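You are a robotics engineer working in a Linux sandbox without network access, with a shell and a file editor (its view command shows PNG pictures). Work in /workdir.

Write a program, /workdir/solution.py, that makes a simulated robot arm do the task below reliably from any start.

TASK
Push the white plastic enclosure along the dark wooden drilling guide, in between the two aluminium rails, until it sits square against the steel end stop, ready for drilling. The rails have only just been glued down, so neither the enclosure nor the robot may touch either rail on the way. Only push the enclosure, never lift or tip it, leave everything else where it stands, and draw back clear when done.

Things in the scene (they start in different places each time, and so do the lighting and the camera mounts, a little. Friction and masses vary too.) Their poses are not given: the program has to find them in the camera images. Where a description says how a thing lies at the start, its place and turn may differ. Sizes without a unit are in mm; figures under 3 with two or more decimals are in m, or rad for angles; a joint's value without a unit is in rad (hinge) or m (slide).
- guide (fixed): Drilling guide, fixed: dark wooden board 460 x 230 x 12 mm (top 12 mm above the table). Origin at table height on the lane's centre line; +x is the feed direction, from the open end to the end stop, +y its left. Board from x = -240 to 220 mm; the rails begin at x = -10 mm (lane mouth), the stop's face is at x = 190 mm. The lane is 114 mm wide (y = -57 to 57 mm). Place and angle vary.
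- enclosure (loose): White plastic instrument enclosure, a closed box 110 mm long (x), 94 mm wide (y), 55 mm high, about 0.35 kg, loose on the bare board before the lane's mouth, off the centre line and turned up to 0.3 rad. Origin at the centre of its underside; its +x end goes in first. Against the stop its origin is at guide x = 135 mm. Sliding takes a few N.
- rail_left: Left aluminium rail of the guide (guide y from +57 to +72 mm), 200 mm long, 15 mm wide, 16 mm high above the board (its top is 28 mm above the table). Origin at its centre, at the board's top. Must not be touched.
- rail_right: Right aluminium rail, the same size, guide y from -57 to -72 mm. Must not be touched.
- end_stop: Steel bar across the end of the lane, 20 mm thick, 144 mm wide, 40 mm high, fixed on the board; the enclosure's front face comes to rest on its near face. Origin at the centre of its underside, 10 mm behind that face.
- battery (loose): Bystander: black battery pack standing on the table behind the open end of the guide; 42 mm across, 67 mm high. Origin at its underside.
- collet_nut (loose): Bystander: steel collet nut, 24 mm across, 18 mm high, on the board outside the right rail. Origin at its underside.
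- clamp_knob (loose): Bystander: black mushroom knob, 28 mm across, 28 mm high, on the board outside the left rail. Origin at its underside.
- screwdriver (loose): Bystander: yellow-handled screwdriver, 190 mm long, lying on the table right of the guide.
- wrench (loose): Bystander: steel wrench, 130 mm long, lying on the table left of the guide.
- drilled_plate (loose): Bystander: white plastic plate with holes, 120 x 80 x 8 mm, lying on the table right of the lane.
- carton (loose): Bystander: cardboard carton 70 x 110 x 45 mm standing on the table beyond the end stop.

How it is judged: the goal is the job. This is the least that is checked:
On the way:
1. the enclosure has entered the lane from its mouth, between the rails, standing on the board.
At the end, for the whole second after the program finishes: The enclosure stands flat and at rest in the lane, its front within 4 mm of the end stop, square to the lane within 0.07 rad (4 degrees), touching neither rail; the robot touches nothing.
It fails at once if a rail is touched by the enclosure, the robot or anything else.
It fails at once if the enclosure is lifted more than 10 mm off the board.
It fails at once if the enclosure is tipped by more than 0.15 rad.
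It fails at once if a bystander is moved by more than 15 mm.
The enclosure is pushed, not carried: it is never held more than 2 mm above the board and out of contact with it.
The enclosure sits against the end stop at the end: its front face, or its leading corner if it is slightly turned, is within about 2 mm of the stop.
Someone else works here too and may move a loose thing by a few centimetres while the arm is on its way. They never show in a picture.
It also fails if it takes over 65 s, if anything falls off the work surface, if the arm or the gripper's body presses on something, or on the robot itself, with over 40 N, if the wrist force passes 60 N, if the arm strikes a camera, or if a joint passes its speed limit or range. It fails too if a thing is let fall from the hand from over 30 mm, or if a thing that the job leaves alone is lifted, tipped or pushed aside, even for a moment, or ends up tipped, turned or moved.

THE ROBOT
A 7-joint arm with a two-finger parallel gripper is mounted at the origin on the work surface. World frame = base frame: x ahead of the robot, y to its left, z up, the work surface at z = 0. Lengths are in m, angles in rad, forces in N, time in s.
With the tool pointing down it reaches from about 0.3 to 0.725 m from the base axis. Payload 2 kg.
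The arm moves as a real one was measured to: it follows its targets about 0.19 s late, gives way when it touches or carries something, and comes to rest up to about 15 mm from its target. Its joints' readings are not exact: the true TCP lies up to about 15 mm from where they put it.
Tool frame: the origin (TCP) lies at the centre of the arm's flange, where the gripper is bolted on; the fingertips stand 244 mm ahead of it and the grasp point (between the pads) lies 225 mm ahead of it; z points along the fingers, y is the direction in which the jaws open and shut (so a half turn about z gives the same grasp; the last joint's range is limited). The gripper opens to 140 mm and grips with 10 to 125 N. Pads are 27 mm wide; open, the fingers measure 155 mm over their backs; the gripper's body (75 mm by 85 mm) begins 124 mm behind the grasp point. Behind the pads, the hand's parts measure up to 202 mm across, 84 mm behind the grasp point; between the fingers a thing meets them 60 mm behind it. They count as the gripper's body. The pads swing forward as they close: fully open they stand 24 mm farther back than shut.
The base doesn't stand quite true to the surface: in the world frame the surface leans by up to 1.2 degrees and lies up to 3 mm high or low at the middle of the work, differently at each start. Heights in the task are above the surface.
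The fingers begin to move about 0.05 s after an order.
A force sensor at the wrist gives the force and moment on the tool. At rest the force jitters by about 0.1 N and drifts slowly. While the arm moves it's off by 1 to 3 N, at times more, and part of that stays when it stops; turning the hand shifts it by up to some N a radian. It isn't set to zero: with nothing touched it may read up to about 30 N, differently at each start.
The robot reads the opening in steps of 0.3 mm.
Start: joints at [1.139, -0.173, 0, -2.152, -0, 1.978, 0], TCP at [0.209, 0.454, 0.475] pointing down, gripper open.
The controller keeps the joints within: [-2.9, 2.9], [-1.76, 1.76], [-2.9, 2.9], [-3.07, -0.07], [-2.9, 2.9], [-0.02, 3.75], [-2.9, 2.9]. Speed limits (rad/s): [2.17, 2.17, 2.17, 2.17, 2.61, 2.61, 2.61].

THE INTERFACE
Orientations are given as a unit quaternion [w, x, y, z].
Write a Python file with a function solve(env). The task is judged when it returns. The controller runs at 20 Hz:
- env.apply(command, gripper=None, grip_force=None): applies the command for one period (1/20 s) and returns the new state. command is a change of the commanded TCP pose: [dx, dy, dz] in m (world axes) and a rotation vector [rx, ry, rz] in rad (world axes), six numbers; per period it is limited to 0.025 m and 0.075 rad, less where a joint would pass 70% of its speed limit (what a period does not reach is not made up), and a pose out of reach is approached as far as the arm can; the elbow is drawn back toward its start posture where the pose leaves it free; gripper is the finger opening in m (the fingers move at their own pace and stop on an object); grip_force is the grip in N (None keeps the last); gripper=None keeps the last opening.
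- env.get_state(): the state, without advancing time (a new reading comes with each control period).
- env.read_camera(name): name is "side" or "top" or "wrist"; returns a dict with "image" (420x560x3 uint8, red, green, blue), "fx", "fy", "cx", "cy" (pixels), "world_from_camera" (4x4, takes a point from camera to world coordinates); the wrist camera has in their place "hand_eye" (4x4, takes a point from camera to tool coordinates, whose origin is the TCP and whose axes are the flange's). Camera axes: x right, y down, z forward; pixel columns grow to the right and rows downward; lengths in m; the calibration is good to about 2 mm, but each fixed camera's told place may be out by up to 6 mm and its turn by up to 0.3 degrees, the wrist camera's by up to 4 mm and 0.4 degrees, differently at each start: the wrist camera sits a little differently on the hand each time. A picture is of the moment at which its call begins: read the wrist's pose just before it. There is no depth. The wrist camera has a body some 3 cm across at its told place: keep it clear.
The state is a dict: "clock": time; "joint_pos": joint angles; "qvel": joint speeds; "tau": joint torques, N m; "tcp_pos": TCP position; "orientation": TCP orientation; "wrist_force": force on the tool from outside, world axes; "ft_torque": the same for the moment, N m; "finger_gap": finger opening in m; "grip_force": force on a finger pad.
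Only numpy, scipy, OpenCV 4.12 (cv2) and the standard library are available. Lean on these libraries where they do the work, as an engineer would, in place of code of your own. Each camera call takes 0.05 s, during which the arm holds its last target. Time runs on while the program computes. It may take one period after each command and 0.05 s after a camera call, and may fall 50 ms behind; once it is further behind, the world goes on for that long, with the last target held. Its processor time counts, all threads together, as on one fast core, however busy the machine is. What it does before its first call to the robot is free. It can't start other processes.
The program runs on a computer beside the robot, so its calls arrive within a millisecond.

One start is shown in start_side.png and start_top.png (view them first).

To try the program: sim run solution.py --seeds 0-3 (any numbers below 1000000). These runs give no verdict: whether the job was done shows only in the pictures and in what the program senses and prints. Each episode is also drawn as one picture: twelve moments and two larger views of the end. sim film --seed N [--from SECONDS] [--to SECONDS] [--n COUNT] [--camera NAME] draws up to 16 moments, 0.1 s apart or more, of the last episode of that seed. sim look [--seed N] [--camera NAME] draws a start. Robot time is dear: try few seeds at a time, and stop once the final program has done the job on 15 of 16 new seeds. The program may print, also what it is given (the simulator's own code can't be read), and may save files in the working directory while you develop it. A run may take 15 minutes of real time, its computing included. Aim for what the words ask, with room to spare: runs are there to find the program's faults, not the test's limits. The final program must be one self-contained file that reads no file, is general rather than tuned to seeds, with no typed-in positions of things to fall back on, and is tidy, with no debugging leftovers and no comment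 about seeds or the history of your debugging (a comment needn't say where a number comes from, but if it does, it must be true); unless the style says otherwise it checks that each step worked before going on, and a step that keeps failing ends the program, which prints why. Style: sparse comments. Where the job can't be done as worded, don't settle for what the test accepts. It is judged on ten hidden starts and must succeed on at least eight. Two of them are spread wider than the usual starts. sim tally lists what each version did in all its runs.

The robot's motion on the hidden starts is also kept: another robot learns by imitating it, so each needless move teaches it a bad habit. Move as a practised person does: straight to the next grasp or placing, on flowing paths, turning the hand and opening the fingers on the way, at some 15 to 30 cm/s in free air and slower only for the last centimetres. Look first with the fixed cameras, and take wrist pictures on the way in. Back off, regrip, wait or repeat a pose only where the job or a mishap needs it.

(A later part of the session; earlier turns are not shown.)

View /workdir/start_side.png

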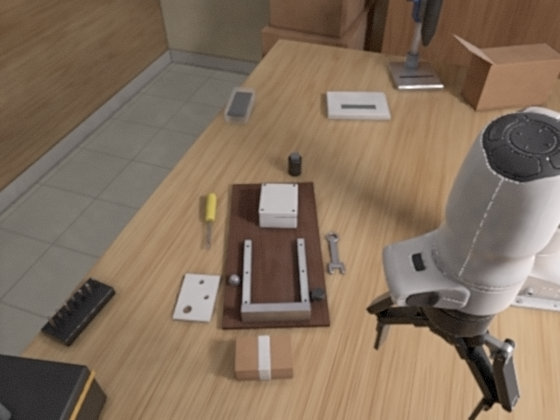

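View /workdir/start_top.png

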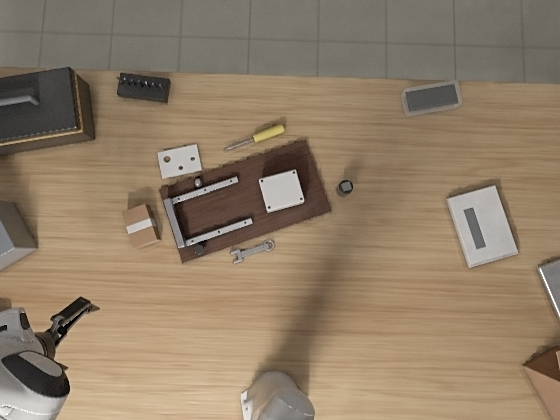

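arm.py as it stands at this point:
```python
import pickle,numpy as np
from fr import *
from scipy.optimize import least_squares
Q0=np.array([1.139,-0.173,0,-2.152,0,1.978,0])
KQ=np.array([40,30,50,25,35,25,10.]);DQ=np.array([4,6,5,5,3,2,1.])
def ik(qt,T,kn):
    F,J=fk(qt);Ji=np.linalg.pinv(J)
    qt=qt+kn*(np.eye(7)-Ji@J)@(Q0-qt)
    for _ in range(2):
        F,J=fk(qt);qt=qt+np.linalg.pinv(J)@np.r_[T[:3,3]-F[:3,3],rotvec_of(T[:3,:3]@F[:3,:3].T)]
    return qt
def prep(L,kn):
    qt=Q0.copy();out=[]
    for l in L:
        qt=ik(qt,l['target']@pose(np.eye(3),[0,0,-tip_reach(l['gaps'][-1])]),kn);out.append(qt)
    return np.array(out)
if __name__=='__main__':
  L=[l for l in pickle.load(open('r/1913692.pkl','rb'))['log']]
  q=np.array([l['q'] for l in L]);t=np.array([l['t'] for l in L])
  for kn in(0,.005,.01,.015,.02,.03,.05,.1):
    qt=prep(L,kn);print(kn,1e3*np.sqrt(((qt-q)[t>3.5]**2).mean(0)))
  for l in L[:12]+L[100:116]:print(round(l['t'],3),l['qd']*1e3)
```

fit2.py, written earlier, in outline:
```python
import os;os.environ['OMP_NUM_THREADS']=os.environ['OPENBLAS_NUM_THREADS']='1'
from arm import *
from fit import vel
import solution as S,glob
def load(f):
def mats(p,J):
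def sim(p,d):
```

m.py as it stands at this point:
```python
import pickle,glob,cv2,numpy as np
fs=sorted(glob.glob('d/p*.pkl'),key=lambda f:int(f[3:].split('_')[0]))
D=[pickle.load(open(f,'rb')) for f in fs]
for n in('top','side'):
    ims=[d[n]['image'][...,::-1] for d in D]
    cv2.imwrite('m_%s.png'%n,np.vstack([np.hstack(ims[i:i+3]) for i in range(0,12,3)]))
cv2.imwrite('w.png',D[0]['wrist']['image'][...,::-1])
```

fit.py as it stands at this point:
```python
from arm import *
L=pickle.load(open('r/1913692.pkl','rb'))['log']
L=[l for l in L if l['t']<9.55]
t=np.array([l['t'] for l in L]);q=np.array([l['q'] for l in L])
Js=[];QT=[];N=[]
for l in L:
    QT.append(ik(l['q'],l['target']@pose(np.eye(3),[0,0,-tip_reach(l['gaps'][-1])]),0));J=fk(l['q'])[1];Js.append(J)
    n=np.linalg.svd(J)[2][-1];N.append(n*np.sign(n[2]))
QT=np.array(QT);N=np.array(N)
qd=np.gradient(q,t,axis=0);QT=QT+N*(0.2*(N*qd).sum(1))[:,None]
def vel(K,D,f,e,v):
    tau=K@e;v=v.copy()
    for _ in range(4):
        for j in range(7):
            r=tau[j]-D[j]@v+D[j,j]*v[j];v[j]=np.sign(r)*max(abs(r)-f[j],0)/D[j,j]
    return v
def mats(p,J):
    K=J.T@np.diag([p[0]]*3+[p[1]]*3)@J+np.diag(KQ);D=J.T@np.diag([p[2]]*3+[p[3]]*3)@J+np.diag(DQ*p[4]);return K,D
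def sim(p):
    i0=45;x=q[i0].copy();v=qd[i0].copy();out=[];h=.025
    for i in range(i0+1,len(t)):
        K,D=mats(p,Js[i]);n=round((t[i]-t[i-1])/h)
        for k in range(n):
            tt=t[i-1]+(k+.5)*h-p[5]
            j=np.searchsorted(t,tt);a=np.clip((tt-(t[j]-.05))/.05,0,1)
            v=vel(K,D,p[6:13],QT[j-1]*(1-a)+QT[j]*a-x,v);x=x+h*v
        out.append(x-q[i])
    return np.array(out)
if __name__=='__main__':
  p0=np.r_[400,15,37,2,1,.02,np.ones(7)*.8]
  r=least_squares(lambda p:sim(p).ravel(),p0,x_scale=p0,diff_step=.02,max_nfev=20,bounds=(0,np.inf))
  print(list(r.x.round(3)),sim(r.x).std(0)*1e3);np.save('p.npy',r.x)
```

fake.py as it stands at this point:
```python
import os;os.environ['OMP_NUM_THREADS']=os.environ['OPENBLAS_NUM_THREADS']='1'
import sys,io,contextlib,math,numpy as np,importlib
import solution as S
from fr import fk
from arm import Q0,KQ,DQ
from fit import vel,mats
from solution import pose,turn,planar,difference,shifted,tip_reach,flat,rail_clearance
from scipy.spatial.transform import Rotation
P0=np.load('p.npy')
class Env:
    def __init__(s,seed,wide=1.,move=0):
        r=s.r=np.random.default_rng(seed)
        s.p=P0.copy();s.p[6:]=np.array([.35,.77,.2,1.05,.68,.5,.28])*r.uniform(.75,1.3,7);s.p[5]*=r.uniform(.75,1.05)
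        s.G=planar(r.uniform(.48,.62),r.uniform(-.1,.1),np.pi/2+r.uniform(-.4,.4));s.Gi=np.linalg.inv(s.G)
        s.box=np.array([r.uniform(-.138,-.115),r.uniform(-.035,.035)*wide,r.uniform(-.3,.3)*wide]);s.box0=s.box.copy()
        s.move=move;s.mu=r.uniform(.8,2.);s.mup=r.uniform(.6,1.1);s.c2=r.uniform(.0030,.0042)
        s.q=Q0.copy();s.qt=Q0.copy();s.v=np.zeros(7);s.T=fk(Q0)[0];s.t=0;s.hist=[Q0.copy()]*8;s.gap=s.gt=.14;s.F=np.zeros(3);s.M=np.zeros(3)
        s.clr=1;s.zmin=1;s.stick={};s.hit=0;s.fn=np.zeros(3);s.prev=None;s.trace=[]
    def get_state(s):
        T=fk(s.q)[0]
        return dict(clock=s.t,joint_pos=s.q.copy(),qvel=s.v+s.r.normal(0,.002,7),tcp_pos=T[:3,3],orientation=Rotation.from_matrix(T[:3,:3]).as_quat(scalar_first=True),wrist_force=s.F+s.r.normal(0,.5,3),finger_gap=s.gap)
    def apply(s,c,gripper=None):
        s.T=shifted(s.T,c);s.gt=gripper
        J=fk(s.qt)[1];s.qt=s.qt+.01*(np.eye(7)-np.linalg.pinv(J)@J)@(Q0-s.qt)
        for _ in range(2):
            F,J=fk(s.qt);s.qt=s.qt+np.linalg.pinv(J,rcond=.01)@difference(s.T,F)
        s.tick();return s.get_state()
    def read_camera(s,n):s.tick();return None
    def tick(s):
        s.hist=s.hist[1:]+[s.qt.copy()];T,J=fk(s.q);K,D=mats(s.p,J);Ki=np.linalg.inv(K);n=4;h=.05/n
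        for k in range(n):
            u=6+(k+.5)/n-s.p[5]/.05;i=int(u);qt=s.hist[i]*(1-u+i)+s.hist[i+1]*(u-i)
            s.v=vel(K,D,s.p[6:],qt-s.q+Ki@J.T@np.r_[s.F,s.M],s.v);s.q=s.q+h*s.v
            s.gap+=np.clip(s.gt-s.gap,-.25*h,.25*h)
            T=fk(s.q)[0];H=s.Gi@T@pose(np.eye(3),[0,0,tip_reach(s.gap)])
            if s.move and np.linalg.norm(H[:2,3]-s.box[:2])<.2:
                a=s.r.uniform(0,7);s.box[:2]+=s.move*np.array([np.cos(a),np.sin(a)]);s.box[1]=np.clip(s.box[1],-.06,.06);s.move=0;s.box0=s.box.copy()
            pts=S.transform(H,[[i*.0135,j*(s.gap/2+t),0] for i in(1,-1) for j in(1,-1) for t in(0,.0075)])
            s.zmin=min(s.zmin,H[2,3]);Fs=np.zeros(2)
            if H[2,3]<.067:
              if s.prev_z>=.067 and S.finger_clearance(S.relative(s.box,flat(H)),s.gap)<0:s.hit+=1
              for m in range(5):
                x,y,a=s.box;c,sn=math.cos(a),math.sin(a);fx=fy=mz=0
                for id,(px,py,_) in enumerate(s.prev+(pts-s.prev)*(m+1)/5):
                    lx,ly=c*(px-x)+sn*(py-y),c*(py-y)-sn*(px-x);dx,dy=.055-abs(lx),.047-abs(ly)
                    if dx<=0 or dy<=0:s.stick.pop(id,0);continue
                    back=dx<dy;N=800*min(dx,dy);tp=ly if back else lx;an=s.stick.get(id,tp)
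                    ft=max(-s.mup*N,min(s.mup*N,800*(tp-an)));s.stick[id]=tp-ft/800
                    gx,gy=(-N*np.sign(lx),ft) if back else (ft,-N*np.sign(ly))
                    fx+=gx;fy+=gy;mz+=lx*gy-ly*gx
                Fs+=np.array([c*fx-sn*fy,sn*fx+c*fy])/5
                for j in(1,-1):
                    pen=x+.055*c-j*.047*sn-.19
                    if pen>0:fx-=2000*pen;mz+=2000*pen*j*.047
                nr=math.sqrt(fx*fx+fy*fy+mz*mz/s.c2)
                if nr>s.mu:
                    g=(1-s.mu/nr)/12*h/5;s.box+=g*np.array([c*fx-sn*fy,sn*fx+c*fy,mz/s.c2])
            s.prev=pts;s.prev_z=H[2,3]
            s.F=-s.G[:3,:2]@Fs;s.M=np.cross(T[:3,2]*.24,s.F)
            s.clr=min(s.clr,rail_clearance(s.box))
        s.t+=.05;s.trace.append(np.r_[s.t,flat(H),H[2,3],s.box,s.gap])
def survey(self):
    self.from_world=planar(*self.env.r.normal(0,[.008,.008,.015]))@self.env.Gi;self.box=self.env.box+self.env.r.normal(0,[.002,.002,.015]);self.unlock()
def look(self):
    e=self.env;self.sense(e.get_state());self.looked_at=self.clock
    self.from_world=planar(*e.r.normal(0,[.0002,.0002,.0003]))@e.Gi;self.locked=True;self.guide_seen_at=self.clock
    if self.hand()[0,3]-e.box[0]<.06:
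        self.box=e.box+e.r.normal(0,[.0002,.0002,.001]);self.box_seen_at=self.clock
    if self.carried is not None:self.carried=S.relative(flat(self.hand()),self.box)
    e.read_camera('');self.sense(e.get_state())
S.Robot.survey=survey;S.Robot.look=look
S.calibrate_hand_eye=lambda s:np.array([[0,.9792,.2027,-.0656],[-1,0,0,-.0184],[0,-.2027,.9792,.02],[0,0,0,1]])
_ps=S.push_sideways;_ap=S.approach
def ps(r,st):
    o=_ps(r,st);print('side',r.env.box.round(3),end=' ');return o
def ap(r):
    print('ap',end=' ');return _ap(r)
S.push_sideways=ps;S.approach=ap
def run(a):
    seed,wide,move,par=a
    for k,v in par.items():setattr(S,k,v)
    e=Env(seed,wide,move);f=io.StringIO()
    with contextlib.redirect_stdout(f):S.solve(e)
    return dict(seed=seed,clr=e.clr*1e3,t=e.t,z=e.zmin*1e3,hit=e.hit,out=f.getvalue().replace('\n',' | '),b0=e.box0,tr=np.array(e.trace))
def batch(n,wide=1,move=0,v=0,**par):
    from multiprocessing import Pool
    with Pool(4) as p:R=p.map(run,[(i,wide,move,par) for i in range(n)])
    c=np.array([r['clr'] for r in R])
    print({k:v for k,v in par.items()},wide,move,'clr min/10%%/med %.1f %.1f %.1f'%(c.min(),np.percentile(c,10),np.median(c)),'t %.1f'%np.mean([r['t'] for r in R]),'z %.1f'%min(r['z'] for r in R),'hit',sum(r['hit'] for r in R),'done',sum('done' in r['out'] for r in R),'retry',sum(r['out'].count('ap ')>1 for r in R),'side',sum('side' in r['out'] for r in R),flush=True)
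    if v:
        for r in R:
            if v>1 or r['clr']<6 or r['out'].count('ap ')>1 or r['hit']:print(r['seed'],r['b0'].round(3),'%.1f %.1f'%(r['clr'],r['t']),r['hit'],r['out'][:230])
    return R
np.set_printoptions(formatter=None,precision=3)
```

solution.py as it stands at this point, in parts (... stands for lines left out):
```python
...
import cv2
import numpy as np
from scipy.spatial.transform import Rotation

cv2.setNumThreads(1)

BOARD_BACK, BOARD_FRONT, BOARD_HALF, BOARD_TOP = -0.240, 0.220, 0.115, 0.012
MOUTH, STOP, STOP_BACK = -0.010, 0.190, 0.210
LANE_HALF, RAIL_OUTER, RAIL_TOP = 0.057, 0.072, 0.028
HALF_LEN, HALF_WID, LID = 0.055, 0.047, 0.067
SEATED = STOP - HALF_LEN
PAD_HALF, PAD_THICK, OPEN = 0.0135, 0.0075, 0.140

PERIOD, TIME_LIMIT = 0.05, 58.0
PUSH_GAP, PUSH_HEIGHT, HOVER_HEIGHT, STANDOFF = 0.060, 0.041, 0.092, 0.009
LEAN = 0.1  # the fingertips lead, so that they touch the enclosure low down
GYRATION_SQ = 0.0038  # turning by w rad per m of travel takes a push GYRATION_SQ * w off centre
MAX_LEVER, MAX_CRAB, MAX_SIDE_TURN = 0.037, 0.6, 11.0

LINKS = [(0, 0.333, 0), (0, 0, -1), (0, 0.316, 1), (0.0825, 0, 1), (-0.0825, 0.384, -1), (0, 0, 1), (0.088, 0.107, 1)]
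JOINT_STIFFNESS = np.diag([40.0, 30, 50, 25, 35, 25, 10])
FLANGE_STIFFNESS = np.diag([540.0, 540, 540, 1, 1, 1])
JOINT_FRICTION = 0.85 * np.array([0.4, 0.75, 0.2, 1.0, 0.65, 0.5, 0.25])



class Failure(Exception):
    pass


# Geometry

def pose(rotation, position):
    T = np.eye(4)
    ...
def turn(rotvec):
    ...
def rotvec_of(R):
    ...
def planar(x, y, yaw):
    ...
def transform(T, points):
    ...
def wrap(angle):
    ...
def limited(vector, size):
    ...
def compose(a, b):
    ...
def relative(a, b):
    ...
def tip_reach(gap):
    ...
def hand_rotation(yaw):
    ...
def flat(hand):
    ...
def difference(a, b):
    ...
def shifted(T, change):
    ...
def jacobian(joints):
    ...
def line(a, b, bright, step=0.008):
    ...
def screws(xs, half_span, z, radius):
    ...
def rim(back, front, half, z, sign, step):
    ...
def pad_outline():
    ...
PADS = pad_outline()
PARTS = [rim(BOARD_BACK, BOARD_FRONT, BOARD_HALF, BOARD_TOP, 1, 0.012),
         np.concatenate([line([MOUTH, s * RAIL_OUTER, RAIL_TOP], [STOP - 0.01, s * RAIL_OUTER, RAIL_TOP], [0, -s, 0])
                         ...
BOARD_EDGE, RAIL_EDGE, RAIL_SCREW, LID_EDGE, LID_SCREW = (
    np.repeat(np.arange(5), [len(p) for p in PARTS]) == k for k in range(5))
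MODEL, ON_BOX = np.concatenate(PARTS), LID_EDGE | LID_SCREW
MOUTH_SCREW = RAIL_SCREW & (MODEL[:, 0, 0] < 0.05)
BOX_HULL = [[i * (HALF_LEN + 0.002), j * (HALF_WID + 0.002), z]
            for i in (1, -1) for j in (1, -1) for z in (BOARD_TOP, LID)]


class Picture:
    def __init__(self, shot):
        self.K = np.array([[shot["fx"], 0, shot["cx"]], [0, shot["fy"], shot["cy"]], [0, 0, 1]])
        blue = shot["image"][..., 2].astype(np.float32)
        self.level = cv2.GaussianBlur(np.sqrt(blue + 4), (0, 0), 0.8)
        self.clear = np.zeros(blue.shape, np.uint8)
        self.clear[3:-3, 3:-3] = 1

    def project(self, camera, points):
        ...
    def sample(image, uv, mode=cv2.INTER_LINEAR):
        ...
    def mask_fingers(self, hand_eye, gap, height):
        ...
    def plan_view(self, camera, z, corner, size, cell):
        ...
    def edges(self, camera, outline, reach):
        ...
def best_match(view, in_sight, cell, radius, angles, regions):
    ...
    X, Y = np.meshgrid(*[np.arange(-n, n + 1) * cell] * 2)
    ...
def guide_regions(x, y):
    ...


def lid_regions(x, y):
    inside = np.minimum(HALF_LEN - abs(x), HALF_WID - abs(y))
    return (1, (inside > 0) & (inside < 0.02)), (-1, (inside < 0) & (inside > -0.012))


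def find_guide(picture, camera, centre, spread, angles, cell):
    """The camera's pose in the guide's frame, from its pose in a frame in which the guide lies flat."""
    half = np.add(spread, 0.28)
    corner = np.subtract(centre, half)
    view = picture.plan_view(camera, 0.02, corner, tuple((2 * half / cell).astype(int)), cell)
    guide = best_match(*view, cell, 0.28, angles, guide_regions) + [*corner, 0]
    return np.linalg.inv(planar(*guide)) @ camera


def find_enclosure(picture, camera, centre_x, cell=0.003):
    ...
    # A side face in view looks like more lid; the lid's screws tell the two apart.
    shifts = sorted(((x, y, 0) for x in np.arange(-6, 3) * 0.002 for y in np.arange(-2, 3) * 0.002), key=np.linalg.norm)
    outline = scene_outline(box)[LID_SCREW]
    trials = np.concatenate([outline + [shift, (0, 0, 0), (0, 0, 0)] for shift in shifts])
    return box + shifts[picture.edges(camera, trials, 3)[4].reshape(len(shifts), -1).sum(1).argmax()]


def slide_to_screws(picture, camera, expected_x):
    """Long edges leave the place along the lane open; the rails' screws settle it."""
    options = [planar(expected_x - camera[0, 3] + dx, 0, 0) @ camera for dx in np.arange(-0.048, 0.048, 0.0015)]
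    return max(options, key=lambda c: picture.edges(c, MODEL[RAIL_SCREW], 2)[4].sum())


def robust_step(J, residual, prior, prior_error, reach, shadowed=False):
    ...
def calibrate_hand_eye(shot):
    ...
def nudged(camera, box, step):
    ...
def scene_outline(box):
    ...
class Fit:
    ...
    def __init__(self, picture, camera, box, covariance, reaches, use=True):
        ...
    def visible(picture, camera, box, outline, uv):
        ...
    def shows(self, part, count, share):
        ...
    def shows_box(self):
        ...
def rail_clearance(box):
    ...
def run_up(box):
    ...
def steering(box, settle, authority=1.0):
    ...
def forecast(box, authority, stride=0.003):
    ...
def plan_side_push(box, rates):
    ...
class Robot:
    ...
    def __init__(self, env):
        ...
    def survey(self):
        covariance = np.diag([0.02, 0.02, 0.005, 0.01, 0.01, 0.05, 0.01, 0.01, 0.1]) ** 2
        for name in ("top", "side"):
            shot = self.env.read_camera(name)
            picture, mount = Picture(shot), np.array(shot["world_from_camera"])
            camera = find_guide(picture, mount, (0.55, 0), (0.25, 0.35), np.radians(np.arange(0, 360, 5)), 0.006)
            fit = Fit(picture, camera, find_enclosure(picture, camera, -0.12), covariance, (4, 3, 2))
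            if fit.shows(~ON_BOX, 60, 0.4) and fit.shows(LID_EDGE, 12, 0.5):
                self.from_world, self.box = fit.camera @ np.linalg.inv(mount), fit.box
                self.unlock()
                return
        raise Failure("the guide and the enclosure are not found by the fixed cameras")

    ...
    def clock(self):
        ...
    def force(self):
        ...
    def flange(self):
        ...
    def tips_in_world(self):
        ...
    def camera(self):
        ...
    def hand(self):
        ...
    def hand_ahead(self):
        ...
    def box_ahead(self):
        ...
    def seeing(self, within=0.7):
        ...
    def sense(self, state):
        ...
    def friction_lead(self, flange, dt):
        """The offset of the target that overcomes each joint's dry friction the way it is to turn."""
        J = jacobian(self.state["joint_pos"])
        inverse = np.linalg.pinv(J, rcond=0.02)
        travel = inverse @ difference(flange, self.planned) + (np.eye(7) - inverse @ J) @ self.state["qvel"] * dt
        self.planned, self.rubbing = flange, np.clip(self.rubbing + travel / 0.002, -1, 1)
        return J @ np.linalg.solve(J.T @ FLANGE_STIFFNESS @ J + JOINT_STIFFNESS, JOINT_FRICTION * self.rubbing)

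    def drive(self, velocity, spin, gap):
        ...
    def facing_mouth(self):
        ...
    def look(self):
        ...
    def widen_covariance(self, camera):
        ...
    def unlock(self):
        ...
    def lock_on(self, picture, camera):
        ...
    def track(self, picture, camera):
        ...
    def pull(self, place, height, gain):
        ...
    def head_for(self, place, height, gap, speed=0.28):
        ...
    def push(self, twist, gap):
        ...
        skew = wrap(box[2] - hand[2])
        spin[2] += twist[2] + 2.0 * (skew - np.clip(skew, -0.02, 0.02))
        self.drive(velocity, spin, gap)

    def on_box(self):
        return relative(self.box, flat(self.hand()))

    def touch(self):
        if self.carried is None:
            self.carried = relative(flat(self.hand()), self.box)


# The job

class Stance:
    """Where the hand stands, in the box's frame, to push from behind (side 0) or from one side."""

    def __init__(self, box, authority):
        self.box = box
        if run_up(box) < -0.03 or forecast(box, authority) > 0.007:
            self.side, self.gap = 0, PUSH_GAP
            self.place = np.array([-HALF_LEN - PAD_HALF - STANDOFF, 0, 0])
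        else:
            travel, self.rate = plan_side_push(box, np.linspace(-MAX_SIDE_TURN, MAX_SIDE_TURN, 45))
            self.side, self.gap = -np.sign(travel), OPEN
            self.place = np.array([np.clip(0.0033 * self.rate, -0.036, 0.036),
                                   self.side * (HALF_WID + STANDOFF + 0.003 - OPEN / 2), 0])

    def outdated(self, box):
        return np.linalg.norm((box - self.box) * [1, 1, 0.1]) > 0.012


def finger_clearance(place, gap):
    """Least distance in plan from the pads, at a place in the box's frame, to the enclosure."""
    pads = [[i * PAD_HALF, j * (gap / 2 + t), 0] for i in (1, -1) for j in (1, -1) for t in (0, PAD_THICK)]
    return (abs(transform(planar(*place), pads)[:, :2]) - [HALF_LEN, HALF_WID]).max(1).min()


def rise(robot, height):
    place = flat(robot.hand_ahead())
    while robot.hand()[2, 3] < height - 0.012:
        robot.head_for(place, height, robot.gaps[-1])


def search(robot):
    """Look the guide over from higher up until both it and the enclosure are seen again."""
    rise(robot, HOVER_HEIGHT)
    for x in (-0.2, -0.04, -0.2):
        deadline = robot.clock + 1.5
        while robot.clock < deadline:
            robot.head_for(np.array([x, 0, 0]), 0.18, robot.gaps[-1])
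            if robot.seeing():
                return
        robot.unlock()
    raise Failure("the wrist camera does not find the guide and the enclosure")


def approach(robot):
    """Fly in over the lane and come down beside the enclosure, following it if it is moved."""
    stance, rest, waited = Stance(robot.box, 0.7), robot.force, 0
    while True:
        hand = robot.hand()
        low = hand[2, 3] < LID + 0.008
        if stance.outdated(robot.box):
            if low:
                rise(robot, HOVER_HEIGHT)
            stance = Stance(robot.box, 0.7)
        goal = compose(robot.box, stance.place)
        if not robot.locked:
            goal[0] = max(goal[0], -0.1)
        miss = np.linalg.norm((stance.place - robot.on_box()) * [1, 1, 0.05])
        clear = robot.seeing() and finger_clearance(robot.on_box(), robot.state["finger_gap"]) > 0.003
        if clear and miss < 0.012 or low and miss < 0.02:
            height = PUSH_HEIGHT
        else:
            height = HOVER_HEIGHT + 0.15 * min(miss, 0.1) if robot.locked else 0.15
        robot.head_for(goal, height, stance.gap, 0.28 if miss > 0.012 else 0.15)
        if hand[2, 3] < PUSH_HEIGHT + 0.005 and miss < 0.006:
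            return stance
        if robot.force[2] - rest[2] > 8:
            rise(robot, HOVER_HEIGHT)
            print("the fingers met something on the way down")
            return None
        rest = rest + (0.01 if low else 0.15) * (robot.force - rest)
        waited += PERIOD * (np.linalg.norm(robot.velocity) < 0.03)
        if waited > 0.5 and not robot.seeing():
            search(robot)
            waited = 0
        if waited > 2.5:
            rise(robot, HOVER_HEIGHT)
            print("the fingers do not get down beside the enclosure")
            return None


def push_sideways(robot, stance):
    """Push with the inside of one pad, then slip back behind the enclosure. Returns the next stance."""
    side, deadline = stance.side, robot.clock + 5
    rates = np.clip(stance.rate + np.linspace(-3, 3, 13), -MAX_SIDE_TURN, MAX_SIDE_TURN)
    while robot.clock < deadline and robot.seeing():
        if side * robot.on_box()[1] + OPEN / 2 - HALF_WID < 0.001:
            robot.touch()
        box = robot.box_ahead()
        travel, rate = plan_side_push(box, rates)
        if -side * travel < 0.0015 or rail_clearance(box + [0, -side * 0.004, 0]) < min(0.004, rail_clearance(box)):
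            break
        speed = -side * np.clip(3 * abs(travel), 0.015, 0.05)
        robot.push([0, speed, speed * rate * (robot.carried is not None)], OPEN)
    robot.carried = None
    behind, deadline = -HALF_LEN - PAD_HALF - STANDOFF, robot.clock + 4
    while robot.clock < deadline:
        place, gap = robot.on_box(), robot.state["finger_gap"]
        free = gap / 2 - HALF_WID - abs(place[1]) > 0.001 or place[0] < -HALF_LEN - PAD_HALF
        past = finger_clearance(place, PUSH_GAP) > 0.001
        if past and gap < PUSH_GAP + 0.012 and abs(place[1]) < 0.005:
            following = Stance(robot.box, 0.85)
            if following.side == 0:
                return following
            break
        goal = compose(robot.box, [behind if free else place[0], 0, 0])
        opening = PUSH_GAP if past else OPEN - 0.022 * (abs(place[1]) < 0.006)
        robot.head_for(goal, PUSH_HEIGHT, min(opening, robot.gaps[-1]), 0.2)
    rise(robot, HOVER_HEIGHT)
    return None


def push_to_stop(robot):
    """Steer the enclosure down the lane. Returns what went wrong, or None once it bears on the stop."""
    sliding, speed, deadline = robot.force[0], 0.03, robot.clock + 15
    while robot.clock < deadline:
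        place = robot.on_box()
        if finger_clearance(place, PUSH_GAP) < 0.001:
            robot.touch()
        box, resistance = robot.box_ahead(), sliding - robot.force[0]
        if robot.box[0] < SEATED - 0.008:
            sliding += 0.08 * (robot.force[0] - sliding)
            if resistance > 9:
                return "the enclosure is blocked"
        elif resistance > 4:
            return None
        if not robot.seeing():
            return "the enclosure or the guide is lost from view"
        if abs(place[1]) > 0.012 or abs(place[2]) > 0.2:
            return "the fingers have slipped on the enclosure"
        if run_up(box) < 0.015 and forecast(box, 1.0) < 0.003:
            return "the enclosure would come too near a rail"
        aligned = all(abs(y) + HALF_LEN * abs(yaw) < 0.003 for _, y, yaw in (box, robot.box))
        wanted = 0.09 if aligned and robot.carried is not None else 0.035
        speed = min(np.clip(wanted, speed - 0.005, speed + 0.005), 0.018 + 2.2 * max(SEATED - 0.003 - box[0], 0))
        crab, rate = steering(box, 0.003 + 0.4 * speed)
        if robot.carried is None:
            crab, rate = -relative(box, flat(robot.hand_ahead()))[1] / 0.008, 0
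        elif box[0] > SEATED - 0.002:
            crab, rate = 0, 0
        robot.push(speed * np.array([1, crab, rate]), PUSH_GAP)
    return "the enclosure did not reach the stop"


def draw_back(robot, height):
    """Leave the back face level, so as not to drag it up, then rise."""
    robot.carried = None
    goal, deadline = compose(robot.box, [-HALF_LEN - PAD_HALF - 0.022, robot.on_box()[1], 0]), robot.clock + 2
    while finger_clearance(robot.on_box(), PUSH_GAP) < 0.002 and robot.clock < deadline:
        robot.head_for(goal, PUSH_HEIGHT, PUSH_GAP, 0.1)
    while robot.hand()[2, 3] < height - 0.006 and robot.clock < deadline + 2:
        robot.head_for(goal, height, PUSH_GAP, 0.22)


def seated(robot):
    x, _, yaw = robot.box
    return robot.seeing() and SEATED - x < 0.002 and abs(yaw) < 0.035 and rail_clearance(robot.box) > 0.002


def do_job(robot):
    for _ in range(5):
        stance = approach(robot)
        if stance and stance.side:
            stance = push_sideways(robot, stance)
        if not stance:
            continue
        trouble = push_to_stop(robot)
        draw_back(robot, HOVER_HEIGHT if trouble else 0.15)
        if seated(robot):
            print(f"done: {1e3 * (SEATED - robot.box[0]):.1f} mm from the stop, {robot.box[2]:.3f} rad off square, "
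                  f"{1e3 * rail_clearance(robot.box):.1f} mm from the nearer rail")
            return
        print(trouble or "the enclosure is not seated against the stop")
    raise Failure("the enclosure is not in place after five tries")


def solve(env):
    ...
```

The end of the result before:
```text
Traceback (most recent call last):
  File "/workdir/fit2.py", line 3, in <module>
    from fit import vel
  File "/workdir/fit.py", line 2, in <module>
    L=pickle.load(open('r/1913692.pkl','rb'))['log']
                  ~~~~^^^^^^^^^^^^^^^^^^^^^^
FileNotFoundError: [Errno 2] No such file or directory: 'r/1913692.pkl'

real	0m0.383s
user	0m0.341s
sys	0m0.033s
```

```bash
cd /workdir; (echo "from arm import *"; sed -n '/^def vel/,/^def sim/p' fit.py | sed '$d') > f2 && mv f2 fit.py; time python3 fit2.py
```

```text
6.10  -0.7 [  0.  -0. 132.   0. -15.   5. 119.] [ 1. -1.  1. -1. -1.  1.  1.]
6.25  -1.3 [ 25.  -0. 131.  -0. -17.  10. 154.] [ 1. -1.  1. -1. -1.  1.  1.]
6.35  -1.8 [ 54.  -1. 113.  -5. -11.  17. 158.] [ 1. -1.  1. -1. -1.  1.  1.]
6.50  -2.4 [ 79.  -8. 110. -15.  -9.  29. 180.] [ 1. -1.  1. -1. -1.  1.  1.]
6.65  -2.4 [ 84. -12. 107. -23. -10.  34. 191.] [ 1. -1.  1. -1. -1.  1.  1.]
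6.75  -2.1 [ 85. -10.  96. -22.  -6.  31. 175.] [ 1. -1.  1. -1. -1.  1.  1.]
6.90  -1.4 [ 89.  -3.  95. -16.  -6.  29. 179.] [ 1. -1.  1. -1. -1.  1.  1.]
7.05  -0.5 [ 92.   0.  93.  -5. -10.  23. 190.] [ 1.  -0.8  1.  -1.  -1.   1.   1. ]
7.15  -0.1 [ 93.  -0.  85.  -2.  -4.  15. 175.] [ 1.  -0.1  1.  -0.6 -1.   1.   1. ]
7.30   1.3 [100.  -0.  85.  -0.  -4.   6. 181.] [ 1.   1.   1.   0.7 -1.   1.   1. ]
7.45   3.3 [103.   9.  80.   9.  -8.   8. 187.] [ 1.  1.  1.  1. -1.  1.  1.]
7.55   4.1 [100.  19.  70.  22.  -6.   9. 168.] [ 1.  1.  1.  1. -1.  1.  1.]
7.70   4.3 [ 98.  37.  60.  44.  -7.   8. 160.] [ 1.  1.  1.  1. -1.  1.  1.]
7.85   3.9 [ 87.  43.  47.  54.  -8.   5. 142.] [ 1.  1.  1.  1. -1.  1.  1.]
7.95   3.3 [ 76.  41.  36.  51.  -5.   4. 115.] [ 1.  1.  1.  1. -1.  1.  1.]
8.10   2.5 [66. 37. 25. 46. -4.  4. 96.] [ 1.  1.  1.  1. -1.  1.  1.]
8.25   1.7 [ 65.  35.  24.  44.  -7.   4. 101.] [ 1.  1.  1.  1. -1.  1.  1.]
8.35   1.3 [66. 34. 24. 42. -5.  5. 94.] [ 1.  1.  1.  1. -1.  1.  1.]
r/1971114.pkl [301.88   5.08  27.93   0.12   0.4    0.59   0.07   0.9    0.82   0.61   0.27   2.76   3.43   4.83   0.49   2.4    1.8    1.42   0.23   1.1 ] [1.84 3.16 2.08 4.24 1.42 2.72 2.23]
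r/1971370.pkl [482.92   3.68  47.97   0.11   0.46   1.07   0.     1.19   0.67   0.48   0.27   8.05   7.19   6.04   5.79   2.14   1.95   1.11   0.33   0.98] [2.83 2.98 2.84 2.41 1.89 1.91 1.79]
r/1971446.pkl [346.82   4.05  17.65   0.13   0.46   0.52   0.04   1.03   0.88   0.62   0.24   6.26   5.22   2.64   0.     2.17   1.78   1.37   0.22   1.82] [2.33 3.84 3.17 2.69 1.28 2.16 1.52]
r/1971568.pkl [193.73   7.24  21.25   0.11   0.04   0.77   0.01   0.29   1.02   0.71   0.3    3.68   3.37   4.41   6.9    1.96   2.1    1.08   0.16   1.16] [2.29 4.85 1.98 2.98 2.07 1.71 3.62]
r/1973963.pkl [370.94   5.02  28.34   0.13   0.38   1.2    0.     0.82   0.79   0.64   0.26   5.35   3.27   6.42   3.51   3.35   1.6    1.19   0.27   0.71] [4.33 2.98 4.63 2.43 2.25 1.9  3.8 ]
r/1974125.pkl [378.23   3.37  33.29   0.13   0.18   0.72   0.     0.94   0.83   0.55   0.21   9.43   6.49   6.96   6.18   2.17   1.38   1.58   0.28   0.56] [3.31 2.4  3.36 2.94 1.14 2.28 2.41]
r/1975067.pkl [398.91   2.76  38.83   0.11   0.64   1.25   0.02   1.14   0.55   0.49   0.22   5.99   7.48   5.72   4.54   2.43   1.96   1.29   0.33   0.58] [1.85 1.1  2.12 0.6  1.6  0.74 1.6 ]
r/1975450.pkl [485.22   3.65  56.57   0.12   0.59   0.3    0.05   0.9    0.77   0.56   0.25   3.08   5.74   7.09   5.1    2.91   1.74   1.36   0.32   0.48] [2.73 2.91 2.8  1.61 2.16 1.29 2.84]
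[374.58   3.86  30.82   0.12   0.43   0.75   0.02   0.92   0.8    0.58   0.25   5.67   5.48   5.88   4.82   2.29   1.79   1.33   0.28   0.85]

real	0m7.090s
user	0m23.581s
sys	0m0.212s
```

```bash
cd /workdir; python3 - <<'E'
s=open('fake.py').read()
s=s.replace("from fit import vel,mats","from fit import vel\nfrom fit2 import mats")
s=s.replace("P0=np.load('p.npy')","P0=np.median(np.load('p2.npy'),0)")
s=s.replace("s.p[6:]=np.array([.35,.77,.2,1.05,.68,.5,.28])*r.uniform(.75,1.3,7);s.p[5]*=r.uniform(.75,1.05)","s.p[4:11]*=r.uniform(.8,1.25,7);s.p[3]*=r.uniform(.9,1.1)")
s=s.replace("s.p[5]/.05","s.p[3]/.05").replace("s.p[6:],","s.p[4:11],").replace("s.qt+.01*","s.qt+.015*").replace("s.mu=r.uniform(.8,2.)","s.mu=r.uniform(.6,1.5)")
open('fake.py','w').write(s)
E
sed -i 's|travel / 0.002|travel / PW|; s/0.003 + 0.4 \* speed/0.003 + ST * speed/; s/^class Failure/PW,ST=0.002,0.4\nclass Failure/' solution.py
python3 -c "
from fake import *
K=np.diag([380.]*3+[4]*3);F=np.array([.42,.75,.05,.95,.78,.57,.25])
batch(32)
for f,pw,st in((.9,.002,.4),(1,.002,.4),(1,.0007,.4),(.9,.0007,.4),(1,.0003,.4),(1,.0007,.28),(1.1,.0007,.4)):
  print(f,pw,st,end=' ');S.FLANGE_STIFFNESS=K;S.JOINT_FRICTION=F*f;batch(32,PW=pw,ST=st)"
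```

```text
{} 1 0 clr min/10%/med 5.1 5.6 7.6 t 12.4 z 34.0 hit 0 done 32 retry 0 side 11
0.9 0.002 0.4 {'PW': 0.002, 'ST': 0.4} 1 0 clr min/10%/med 5.8 6.8 8.2 t 12.3 z 35.5 hit 0 done 32 retry 0 side 11
1 0.002 0.4 {'PW': 0.002, 'ST': 0.4} 1 0 clr min/10%/med 5.9 6.7 8.3 t 12.3 z 34.6 hit 0 done 32 retry 0 side 11
1 0.0007 0.4 {'PW': 0.0007, 'ST': 0.4} 1 0 clr min/10%/med 5.9 6.8 8.5 t 12.3 z 35.0 hit 0 done 32 retry 0 side 11
0.9 0.0007 0.4 {'PW': 0.0007, 'ST': 0.4} 1 0 clr min/10%/med 5.8 6.5 8.1 t 12.3 z 35.4 hit 0 done 32 retry 0 side 11
1 0.0003 0.4 {'PW': 0.0003, 'ST': 0.4} 1 0 clr min/10%/med 6.1 6.6 8.5 t 12.3 z 35.0 hit 0 done 32 retry 0 side 11
1 0.0007 0.28 {'PW': 0.0007, 'ST': 0.28} 1 0 clr min/10%/med 5.7 6.5 8.5 t 12.3 z 35.0 hit 0 done 32 retry 0 side 11
1.1 0.0007 0.4 {'PW': 0.0007, 'ST': 0.4} 1 0 clr min/10%/med 5.6 6.6 8.4 t 12.3 z 34.8 hit 0 done 32 retry 0 side 11
```

```bash
cd /workdir; python3 - <<'E'
s=open('solution.py').read()
def rep(a,b):
    global s
    assert s.count(a)==1,(s.count(a),a)
    s=s.replace(a,b)
rep("\nPW,ST=0.002,0.4\n","");rep("travel / PW","travel / 0.001");rep("ST * speed","0.35 * speed")
rep("[540.0, 540, 540, 1, 1, 1]","[380.0, 380, 380, 4, 4, 4]");rep("0.85 * np.array([0.4, 0.75, 0.2, 1.0, 0.65, 0.5, 0.25])","np.array([0.42, 0.75, 0.05, 0.95, 0.78, 0.57, 0.25])")
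open('solution.py','w').write(s)
E
python3 -c "
from fake import *
batch(64,1.5,0,1);batch(96,1.3,.04,1)"; sim tally
```

```text
{} 1.5 0 clr min/10%/med 4.9 6.3 8.4 t 12.8 z 35.0 hit 0 done 64 retry 0 side 37
6 [-0.118 -0.052  0.431] 5.8 13.6 0 ap done: -0.5 mm from the stop, -0.001 rad off square, 9.6 mm from the nearer rail | 
17 [-0.124 -0.044  0.448] 5.9 13.3 0 ap done: -0.4 mm from the stop, -0.003 rad off square, 9.1 mm from the nearer rail | 
31 [-0.115  0.022 -0.261] 5.1 12.0 0 ap done: 0.0 mm from the stop, -0.001 rad off square, 8.9 mm from the nearer rail | 
46 [-0.127  0.031 -0.4  ] 4.9 12.4 0 ap done: -0.2 mm from the stop, -0.002 rad off square, 8.7 mm from the nearer rail | 
56 [-0.124  0.04  -0.393] 5.9 12.5 0 ap done: -0.5 mm from the stop, -0.000 rad off square, 9.9 mm from the nearer rail | 
{} 1.3 0.04 clr min/10%/med 3.1 6.6 8.5 t 13.5 z 33.3 hit 0 done 96 retry 0 side 67
20 [-0.098  0.003 -0.333] 5.0 14.3 0 ap side [-0.094  0.017 -0.221] done: -0.4 mm from the stop, -0.003 rad off square, 8.6 mm from the nearer rail | 
28 [-0.079  0.024 -0.333] 5.9 12.8 0 ap side [-0.083  0.005 -0.123] done: -0.4 mm from the stop, -0.002 rad off square, 8.7 mm from the nearer rail | 
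85 [-0.087 -0.028  0.372] 3.1 11.9 0 ap done: -0.2 mm from the stop, -0.000 rad off square, 9.0 mm from the nearer rail | 
version 1, probe.py: 14 runs, on seeds 0-11; peak wrist force 0 N, highest fall 0 mm, largest shift of a thing to be left alone 0 mm
version 2, probe2.py: 2 runs, on seeds 0-1; peak wrist force 14 N, highest fall 0 mm, largest shift of a thing to be left alone 0 mm
version 3, dev.py: 1 runs, on seeds 1; peak wrist force 5 N, highest fall 0 mm, largest shift of a thing to be left alone 0 mm
version 4, dev.py: 3 runs, on seeds 0,2,9; peak wrist force 18 N, highest fall 0 mm, largest shift of a thing to be left alone 0 mm
version 5, dev.py: 1 runs, on seeds 2; peak wrist force 18 N, highest fall 0 mm, largest shift of a thing to be left alone 0 mm
version 6, dev.py: 3 runs, on seeds 0,2,9; peak wrist force 6 N, highest fall 0 mm, largest shift of a thing to be left alone 0 mm
version 7, dev.py: 8 runs, on seeds 3-8,10-11; peak wrist force 7 N, highest fall 0 mm, largest shift of a thing to be left alone 0 mm
The program as it stands hasn't run.
```

```bash
cd /workdir; python3 - <<'E'
s=open('solution.py').read()
def rep(a,b):
    global s
    assert s.count(a)==1,(s.count(a),a)
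    s=s.replace(a,b)
rep("forecast(box, authority) > 0.007","forecast(box, authority) > 0.008")
rep('''    def touch(self):''','''    def on_box_ahead(self):
        return relative(self.box_ahead(), flat(self.hand_ahead()))

    def touch(self):''')
rep('''        if robot.carried is None:
            crab, rate = -relative(box, flat(robot.hand_ahead()))[1] / 0.008, 0
''','''        if robot.carried is None and finger_clearance(robot.on_box_ahead(), PUSH_GAP) > 0:
            crab, rate = -robot.on_box_ahead()[1] / 0.008, 0
''')
rep('''        robot.push([0, speed, speed * rate * (robot.carried is not None)], OPEN)
''','''        engaged = robot.carried is not None or side * robot.on_box_ahead()[1] < HALF_WID - OPEN / 2
        robot.push([0, speed, speed * rate * engaged], OPEN)
''')
open('solution.py','w').write(s)
E
python3 -c "
from fake import *
batch(64,1.5,0,1);batch(96,1.3,.04,1)"
cat > bat.py <<'E'
from solution import *
from m import D
np.set_printoptions(precision=3,suppress=True)
class E:
    def __init__(s,d):s.d=d
    def read_camera(s,n):return s.d[n]
for d in D:
    r=Robot.__new__(Robot);r.env=E(d);r.survey()
    p=Picture(d['top']);p.level=np.sqrt(d['top']['image'][...,0].astype('f4'));cam=r.from_world@d['top']['world_from_camera']
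    v=p.plan_view(cam,.04,(-.42,-.2),(90,200),.002)
    b=best_match(*v,.002,.034,[0],lambda x,y:((-1,np.hypot(x,y)<.021),(1,(np.hypot(x,y)>.025)&(np.hypot(x,y)<.034))))
    r2=Robot.__new__(Robot);r2.env=E(dict(top=d['wrist']|dict(world_from_camera=d['top']['world_from_camera']),side=d['side']))
    try:r2.survey();sb=r2.box
    except Failure:sb=None
    print(r.box,b[:2]+[-.42,-.2],'side:',sb)
E
python3 bat.py
```

```text
{} 1.5 0 clr min/10%/med 5.2 6.8 8.6 t 12.9 z 35.0 hit 0 done 64 retry 0 side 41
31 [-0.115  0.022 -0.261] 5.7 12.0 0 ap done: 0.0 mm from the stop, -0.001 rad off square, 8.9 mm from the nearer rail | 
46 [-0.127  0.031 -0.4  ] 5.2 12.3 0 ap done: -0.2 mm from the stop, -0.002 rad off square, 8.7 mm from the nearer rail | 
{} 1.3 0.04 clr min/10%/med 2.8 7.4 8.7 t 13.5 z 34.0 hit 0 done 96 retry 0 side 70
28 [-0.079  0.024 -0.333] 5.9 12.7 0 ap side [-0.083  0.003 -0.058] done: -0.4 mm from the stop, -0.002 rad off square, 8.5 mm from the nearer rail | 
85 [-0.087 -0.028  0.372] 2.8 11.9 0 ap done: -0.2 mm from the stop, -0.000 rad off square, 9.1 mm from the nearer rail | 
[-0.12   0.029  0.133] [-0.296  0.06 ] side: [-0.096  0.025  0.153]
[-0.128 -0.007 -0.051] [-0.296 -0.066] side: [-0.033 -0.011 -0.048]
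[-0.124  0.016 -0.263] [-0.304  0.02 ] side: [-0.096  0.012 -0.245]
[-0.133 -0.004 -0.207] [-0.28  -0.048] side: [-0.186 -0.007 -0.27 ]
[-0.123 -0.009 -0.194] [-0.288  0.004] side: [-0.1   -0.012 -0.194]
[-0.134 -0.008 -0.275] [-0.308  0.068] side: [-0.11 -0.01 -0.28]
[-0.115  0.009 -0.101] [-0.292 -0.054] side: [-0.094  0.008 -0.095]
[-0.13   0.027  0.189] [-0.29  -0.004] side: [-0.131  0.024  0.203]
[-0.118 -0.008 -0.08 ] [-0.294  0.   ] side: [-0.118 -0.008 -0.076]
[-0.12   0.028  0.254] [-0.31 -0.01] side: None
[-0.125 -0.026  0.204] [-0.298  0.062] side: [-0.1   -0.027  0.198]
[-0.131  0.031 -0.224] [-0.286  0.018] side: [-0.132  0.027 -0.222]
```

```bash
cd /workdir; python3 - <<'E'
s=open('solution.py').read()
def rep(a,b):
    global s
    assert s.count(a)==1,(s.count(a),a)
    s=s.replace(a,b)
rep("SEATED = STOP - HALF_LEN\n","SEATED = STOP - HALF_LEN\nBATTERY_RADIUS = 0.021\n")
rep("    def __init__(self, shot):\n        self.K","    def __init__(self, shot, channel=2):\n        self.K")
rep('''        blue = shot["image"][..., 2].astype(np.float32)
        self.level = cv2.GaussianBlur(np.sqrt(blue + 4), (0, 0), 0.8)
        self.clear = np.zeros(blue.shape, np.uint8)
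''','''        self.level = cv2.GaussianBlur(np.sqrt(shot["image"][..., channel].astype(np.float32) + 4), (0, 0), 0.8)
        self.clear = np.zeros(self.level.shape, np.uint8)
''')
rep('''def find_guide(''','''def battery_regions(x, y):
    outside = np.hypot(x, y) - BATTERY_RADIUS
    return (-1, outside < 0), (1, (outside > 0.004) & (outside < 0.013))


def find_guide(''')
rep('''def slide_to_screws(''','''def find_battery(picture, camera, cell=0.002):
    corner = (BOARD_BACK - 0.18, -0.2)
    view = picture.plan_view(camera, 0.04, corner, (98, 200), cell)
    return best_match(*view, cell, 0.034, [0], battery_regions) + [*corner, 0]


def slide_to_screws(''')
rep('''        for name in ("top", "side"):
            shot = self.env.read_camera(name)''','''        for _ in range(3):
            shot = self.env.read_camera("top")''')
rep('''                self.unlock()
                return
''','''                self.battery = find_battery(Picture(shot, channel=0), fit.camera)
                self.unlock()
                return
''')
rep("not found by the fixed cameras","not found in the top picture")
a=s.index("class Stance");b=s.index("    def outdated")
s=s[:a]+'''class Stance:
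    """Where the hand stands, in the box's frame, to push from behind (side 0) or from one side."""

    def __init__(self, robot, authority):
        self.box = box = robot.box
        travel, self.rate = plan_side_push(box, np.linspace(-MAX_SIDE_TURN, MAX_SIDE_TURN, 45))
        steerable = forecast(box, authority) > 0.008 and abs(box[2]) < 0.1 + 5 * max(run_up(box), 0)
        if steerable or run_up(box) < -0.03 or abs(travel) < 0.002:
            def room(option):
                place, gap = option
                return min(battery_clearance(robot, compose(box, place), gap, gap), 0.005)

            options = [(np.array([-HALF_LEN - PAD_HALF - standoff, 0, 0]), gap)
                       for gap in (PUSH_GAP, 0.076, 0.04, 0.02) for standoff in (STANDOFF, 0.005)]
            self.side, (self.place, self.gap) = 0, max(options, key=room)
        else:
            self.side, self.gap = -np.sign(travel), OPEN
            self.place = np.array([np.clip(0.0033 * self.rate, -0.036, 0.036),
                                   self.side * (HALF_WID + STANDOFF + 0.003 - OPEN / 2), 0])

'''+s[b:]
s=s.replace("Stance(robot.box,","Stance(robot,")
rep('''def rise(''','''def battery_clearance(robot, place, least_gap, most_gap):
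    """Least distance in plan from the battery to the pads, over a range of openings."""
    x, y, _ = abs(relative(place, robot.battery))
    across = max(least_gap / 2 - y, y - most_gap / 2 - PAD_THICK, 0)
    return np.hypot(max(x - PAD_HALF - 0.004, 0), across) - BATTERY_RADIUS


def rise(''')
rep('''    while robot.clock < deadline:
        place, gap = robot.on_box(), robot.state["finger_gap"]
''','''    cramped = battery_clearance(robot, compose(robot.box, [behind, 0, 0]), PUSH_GAP, OPEN) < 0.005
    while robot.clock < deadline:
        place, gap = robot.on_box(), robot.state["finger_gap"]
''')
rep('''        if past and gap <''','''        if cramped and free:
            break
        if past and gap <''')
rep('''        place = robot.on_box()
        if finger_clearance(place, PUSH_GAP) < 0.001:
            robot.touch()
''','''        place, gap = robot.on_box(), robot.gaps[-1]
        if finger_clearance(place, gap) < 0.001:
            robot.touch()
        elif finger_clearance(place, gap) > 0.004:
            robot.carried = None
        if battery_clearance(robot, flat(robot.hand()), 0, OPEN) > 0.005:
            gap = PUSH_GAP
''')
rep("finger_clearance(robot.on_box_ahead(), PUSH_GAP) > 0","finger_clearance(robot.on_box_ahead(), gap) > 0")
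rep("robot.push(speed * np.array([1, crab, rate]), PUSH_GAP)","robot.push(speed * np.array([1, crab, rate]), gap)")
a=s.index("def draw_back");b=s.index("def seated")
s=s[:a]+'''def draw_back(robot, distance, height):
    """Leave the back face level, so as not to drag it up, then rise."""
    robot.carried, gap, deadline = None, robot.gaps[-1], robot.clock + 2
    goal = compose(robot.box, [-HALF_LEN - PAD_HALF - distance, robot.on_box()[1], 0])
    if finger_clearance(robot.on_box(), gap) > 0.004:
        goal = flat(robot.hand_ahead())
    while finger_clearance(robot.on_box(), gap) < 0.002 and robot.clock < deadline:
        robot.head_for(goal, PUSH_HEIGHT, gap, 0.1)
    while robot.hand()[2, 3] < height - 0.006 and robot.clock < deadline + 2:
        robot.head_for(goal, height, gap, 0.22)


'''+s[b:]
rep("        draw_back(robot, HOVER_HEIGHT if trouble else 0.15)\n","        if trouble:\n            draw_back(robot, STANDOFF, HOVER_HEIGHT)\n        else:\n            draw_back(robot, 0.022, 0.15)\n")
rep('''    place = flat(robot.hand_ahead())
    while robot.hand()[2, 3] < height - 0.012:''','''    place = flat(robot.hand_ahead())
    while robot.hand()[2, 3] < height - 0.012:''')
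rep("robot.force[2] - rest[2] > 8","robot.force[2] - rest[2] > 7")
open('solution.py','w').write(s)
f=open('fake.py').read()
f=f.replace(";self.unlock()",";self.unlock();self.battery=self.env.bat")
f=f.replace("s.clr=1;","s.bat=np.array([r.uniform(-.31,-.28),r.uniform(-.07,.07),0]);s.bc=1;s.clr=1;")
f=f.replace("              for m in range(5):","              s.bc=min(s.bc,S.battery_clearance(type('o',(),dict(battery=s.bat)),flat(H),s.gap,s.gap))\n              for m in range(5):")
f=f.replace("hit=e.hit,","hit=e.hit+100*(e.bc<0),")
open('fake.py','w').write(f)
E
python3 -c "
from fake import *
batch(48,1,0,1);batch(128,1.3,.04,1)"; python3 bat.py 2>&1 | head -3
cat > moved.py <<'E'
_sv=Robot.survey
def sv(self):
    _sv(self);a=self.box[1]*9000;self.box=self.box+[.038*np.cos(a),.038*np.sin(a),.15*np.cos(3*a)];print('fake shift',np.cos(a).round(2),np.sin(a).round(2))
Robot.survey=sv
E
rm r/*; cat solution.py hook.py moved.py > dev.py; sim run dev.py --seeds 12-17 | cut -c1-400 | grep -v drawn
```

```text
{} 1 0 clr min/10%/med 5.6 6.6 8.4 t 12.4 z 34.8 hit 0 done 48 retry 0 side 21
16 [-0.122 -0.024  0.115] 5.9 11.6 0 ap done: -0.6 mm from the stop, 0.000 rad off square, 9.8 mm from the nearer rail | 
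31 [-0.115  0.014 -0.174] 5.6 12.0 0 ap done: -0.4 mm from the stop, 0.000 rad off square, 9.4 mm from the nearer rail | 
35 [-0.134  0.034 -0.085] 5.6 12.2 0 ap done: -0.3 mm from the stop, -0.002 rad off square, 8.6 mm from the nearer rail | 
{} 1.3 0.04 clr min/10%/med -4.9 7.8 8.6 t 13.5 z 34.4 hit 0 done 127 retry 3 side 85
6 [-0.079 -0.037  0.373] -4.9 13.6 0 ap side [-0.085  0.007 -0.133] done: -0.3 mm from the stop, -0.002 rad off square, 9.8 mm from the nearer rail | 
28 [-0.08   0.021 -0.333] 8.7 20.2 0 ap side [-0.081  0.017 -0.282] ap side [-0.081  0.017 -0.27 ] ap side [-0.084  0.005 -0.119] done: -0.5 mm from the stop, -0.002 rad off square, 9.2 mm from the nearer rail | 
42 [-0.091 -0.018  0.252] 7.9 15.9 0 ap side [-0.092 -0.015  0.231] ap side [-0.093 -0.012  0.19 ] done: 0.3 mm from the stop, -0.001 rad off square, 9.8 mm from the nearer rail | 
101 [-0.082 -0.005 -0.366] 1000.0 23.9 0 ap side [-0.078  0.012 -0.189] ap side [-0.078  0.011 -0.186] ap side [-0.078  0.011 -0.183] ap side [-0.078  0.011 -0.183] ap side [-0.078  0.011 -0.18 ] stopped: the enclosure is not in place after five tries | 
[-0.12   0.029  0.133] [-0.296  0.06 ] side: None
[-0.128 -0.007 -0.051] [-0.296 -0.066] side: None
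[-0.124  0.016 -0.263] [-0.304  0.02 ] side: None
seed 12: ran (15.07 s, 0.42 s of it while the program computed)
  peaks (forces smoothed over 0.04 s; joint_speed as a share of its limit): {'wrist_N': 6.49, 'joint_speed': 0.39}
  printed:
    fake shift -0.55 0.84
    done: -0.1 mm from the stop, 0.000 rad off square, 10.0 mm from the nearer rail
    r/2022741.pkl minclr 8.2 nofit [2.1] cpu 0.020
    approach 0.1 [-0.148  0.014 -0.083]; push_sideways 4.2 [-0.128 -0.019 -0.228]; push_to_stop 7.1 [-0.128  0.003 -0.054]; draw_back 12.1 [ 0.135 -0.    -0.   ]
seed 13: ran (16.55 s, 0.35 s of it while the program computed)
  peaks (forces smoothed over 0.04 s; joint_speed as a share of its limit): {'wrist_N': 5.73, 'joint_speed': 0.42}
  printed:
    fake shift -0.98 0.21
    the enclosure or the guide is lost from view
    done: 0.1 mm from the stop, 0.000 rad off square, 9.6 mm from the nearer rail
    r/2023176.pkl minclr 5.6 nofit [7.8, 8.0, 8.2] cpu 0.036
    approach 0.1 [-0.171  0.039 -0.42 ]; push_to_stop 4.3 [-0.133  0.036 -0.296]; draw_back 8.3 [ 0.052 -0.    -0.   ]; approach 9.7 [ 0.069 -0.004 -0.001]; push_to_stop 10.8 [ 0.069 -0.004 -0.   ]; draw_back 13.5 [0.135 0.    0.001]
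seed 14: ran (13.42 s, 0.33 s of it while the program computed)
  peaks (forces smoothed over 0.04 s; joint_speed as a share of its limit): {'wrist_N': 5.49, 'joint_speed': 0.38}
  printed:
    fake shift -0.83 0.56
    done: -0.1 mm from the stop, 0.000 rad off square, 8.4 mm from the nearer rail
    r/2022389.pkl minclr 8.3 nofit [] cpu 0.022
    approach 0.1 [-0.153  0.024  0.164]; push_to_stop 4.8 [-0.122  0.004  0.129]; draw_back 10.3 [ 0.135  0.002 -0.001]
seed 15: ran (18.07 s, 0.47 s of it while the program computed)
  peaks (forces smoothed over 0.04 s; joint_speed as a share of its limit): {'wrist_N': 5.93, 'joint_speed': 0.34}
  printed:
    fake shift -0.53 0.85
    the enclosure or the guide is lost from view
    done: -0.0 mm from the stop, 0.001 rad off square, 9.5 mm from the nearer rail
    r/2025594.pkl minclr 6.9 nofit [2.3, 2.5, 9.1, 9.3, 9.5, 9.7] cpu 0.036
    approach 0.1 [-0.144  0.007  0.056]; push_sideways 4.5 [-0.123 -0.028 -0.083]; push_to_stop 7.0 [-0.121  0.003 -0.019]; draw_back 9.8 [ 0.024 -0.001 -0.   ]; approach 11.1 [ 0.041 -0.003  0.001]; push_to_stop 12.2 [ 0.041 -0.003  0.002]; draw_back 15.0 [ 0.135 -0.    -0.001]
seed 16: ran (13.06 s, 0.31 s of it while the program computed)
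  peaks (forces smoothed over 0.04 s; joint_speed as a share of its limit): {'wrist_N': 5.88, 'joint_speed': 0.33}
  printed:
    fake shift -0.03 1.0
    done: -0.1 mm from the stop, 0.001 rad off square, 9.9 mm from the nearer rail
    r/2025211.pkl minclr 8.4 nofit [] cpu 0.024
    approach 0.1 [-0.123  0.005  0.226]; push_to_stop 4.8 [-0.118 -0.033  0.212]; draw_back 10.2 [ 0.135  0.    -0.001]
seed 17: ran (13.77 s, 0.38 s of it while the program computed)
  peaks (forces smoothed over 0.04 s; joint_speed as a share of its limit): {'wrist_N': 5.88, 'joint_speed': 0.32}
  printed:
    fake shift -0.7 0.72
    done: 0.1 mm from the stop, 0.001 rad off square, 9.9 mm from the nearer rail
    r/2025443.pkl minclr 8.2 nofit [2.6] cpu 0.032
    approach 0.1 [-0.158  0.02   0.175]; push_to_stop 5.1 [-0.131 -0.008  0.063]; draw_back 10.7 [ 0.135  0.    -0.   ]
6 run
```

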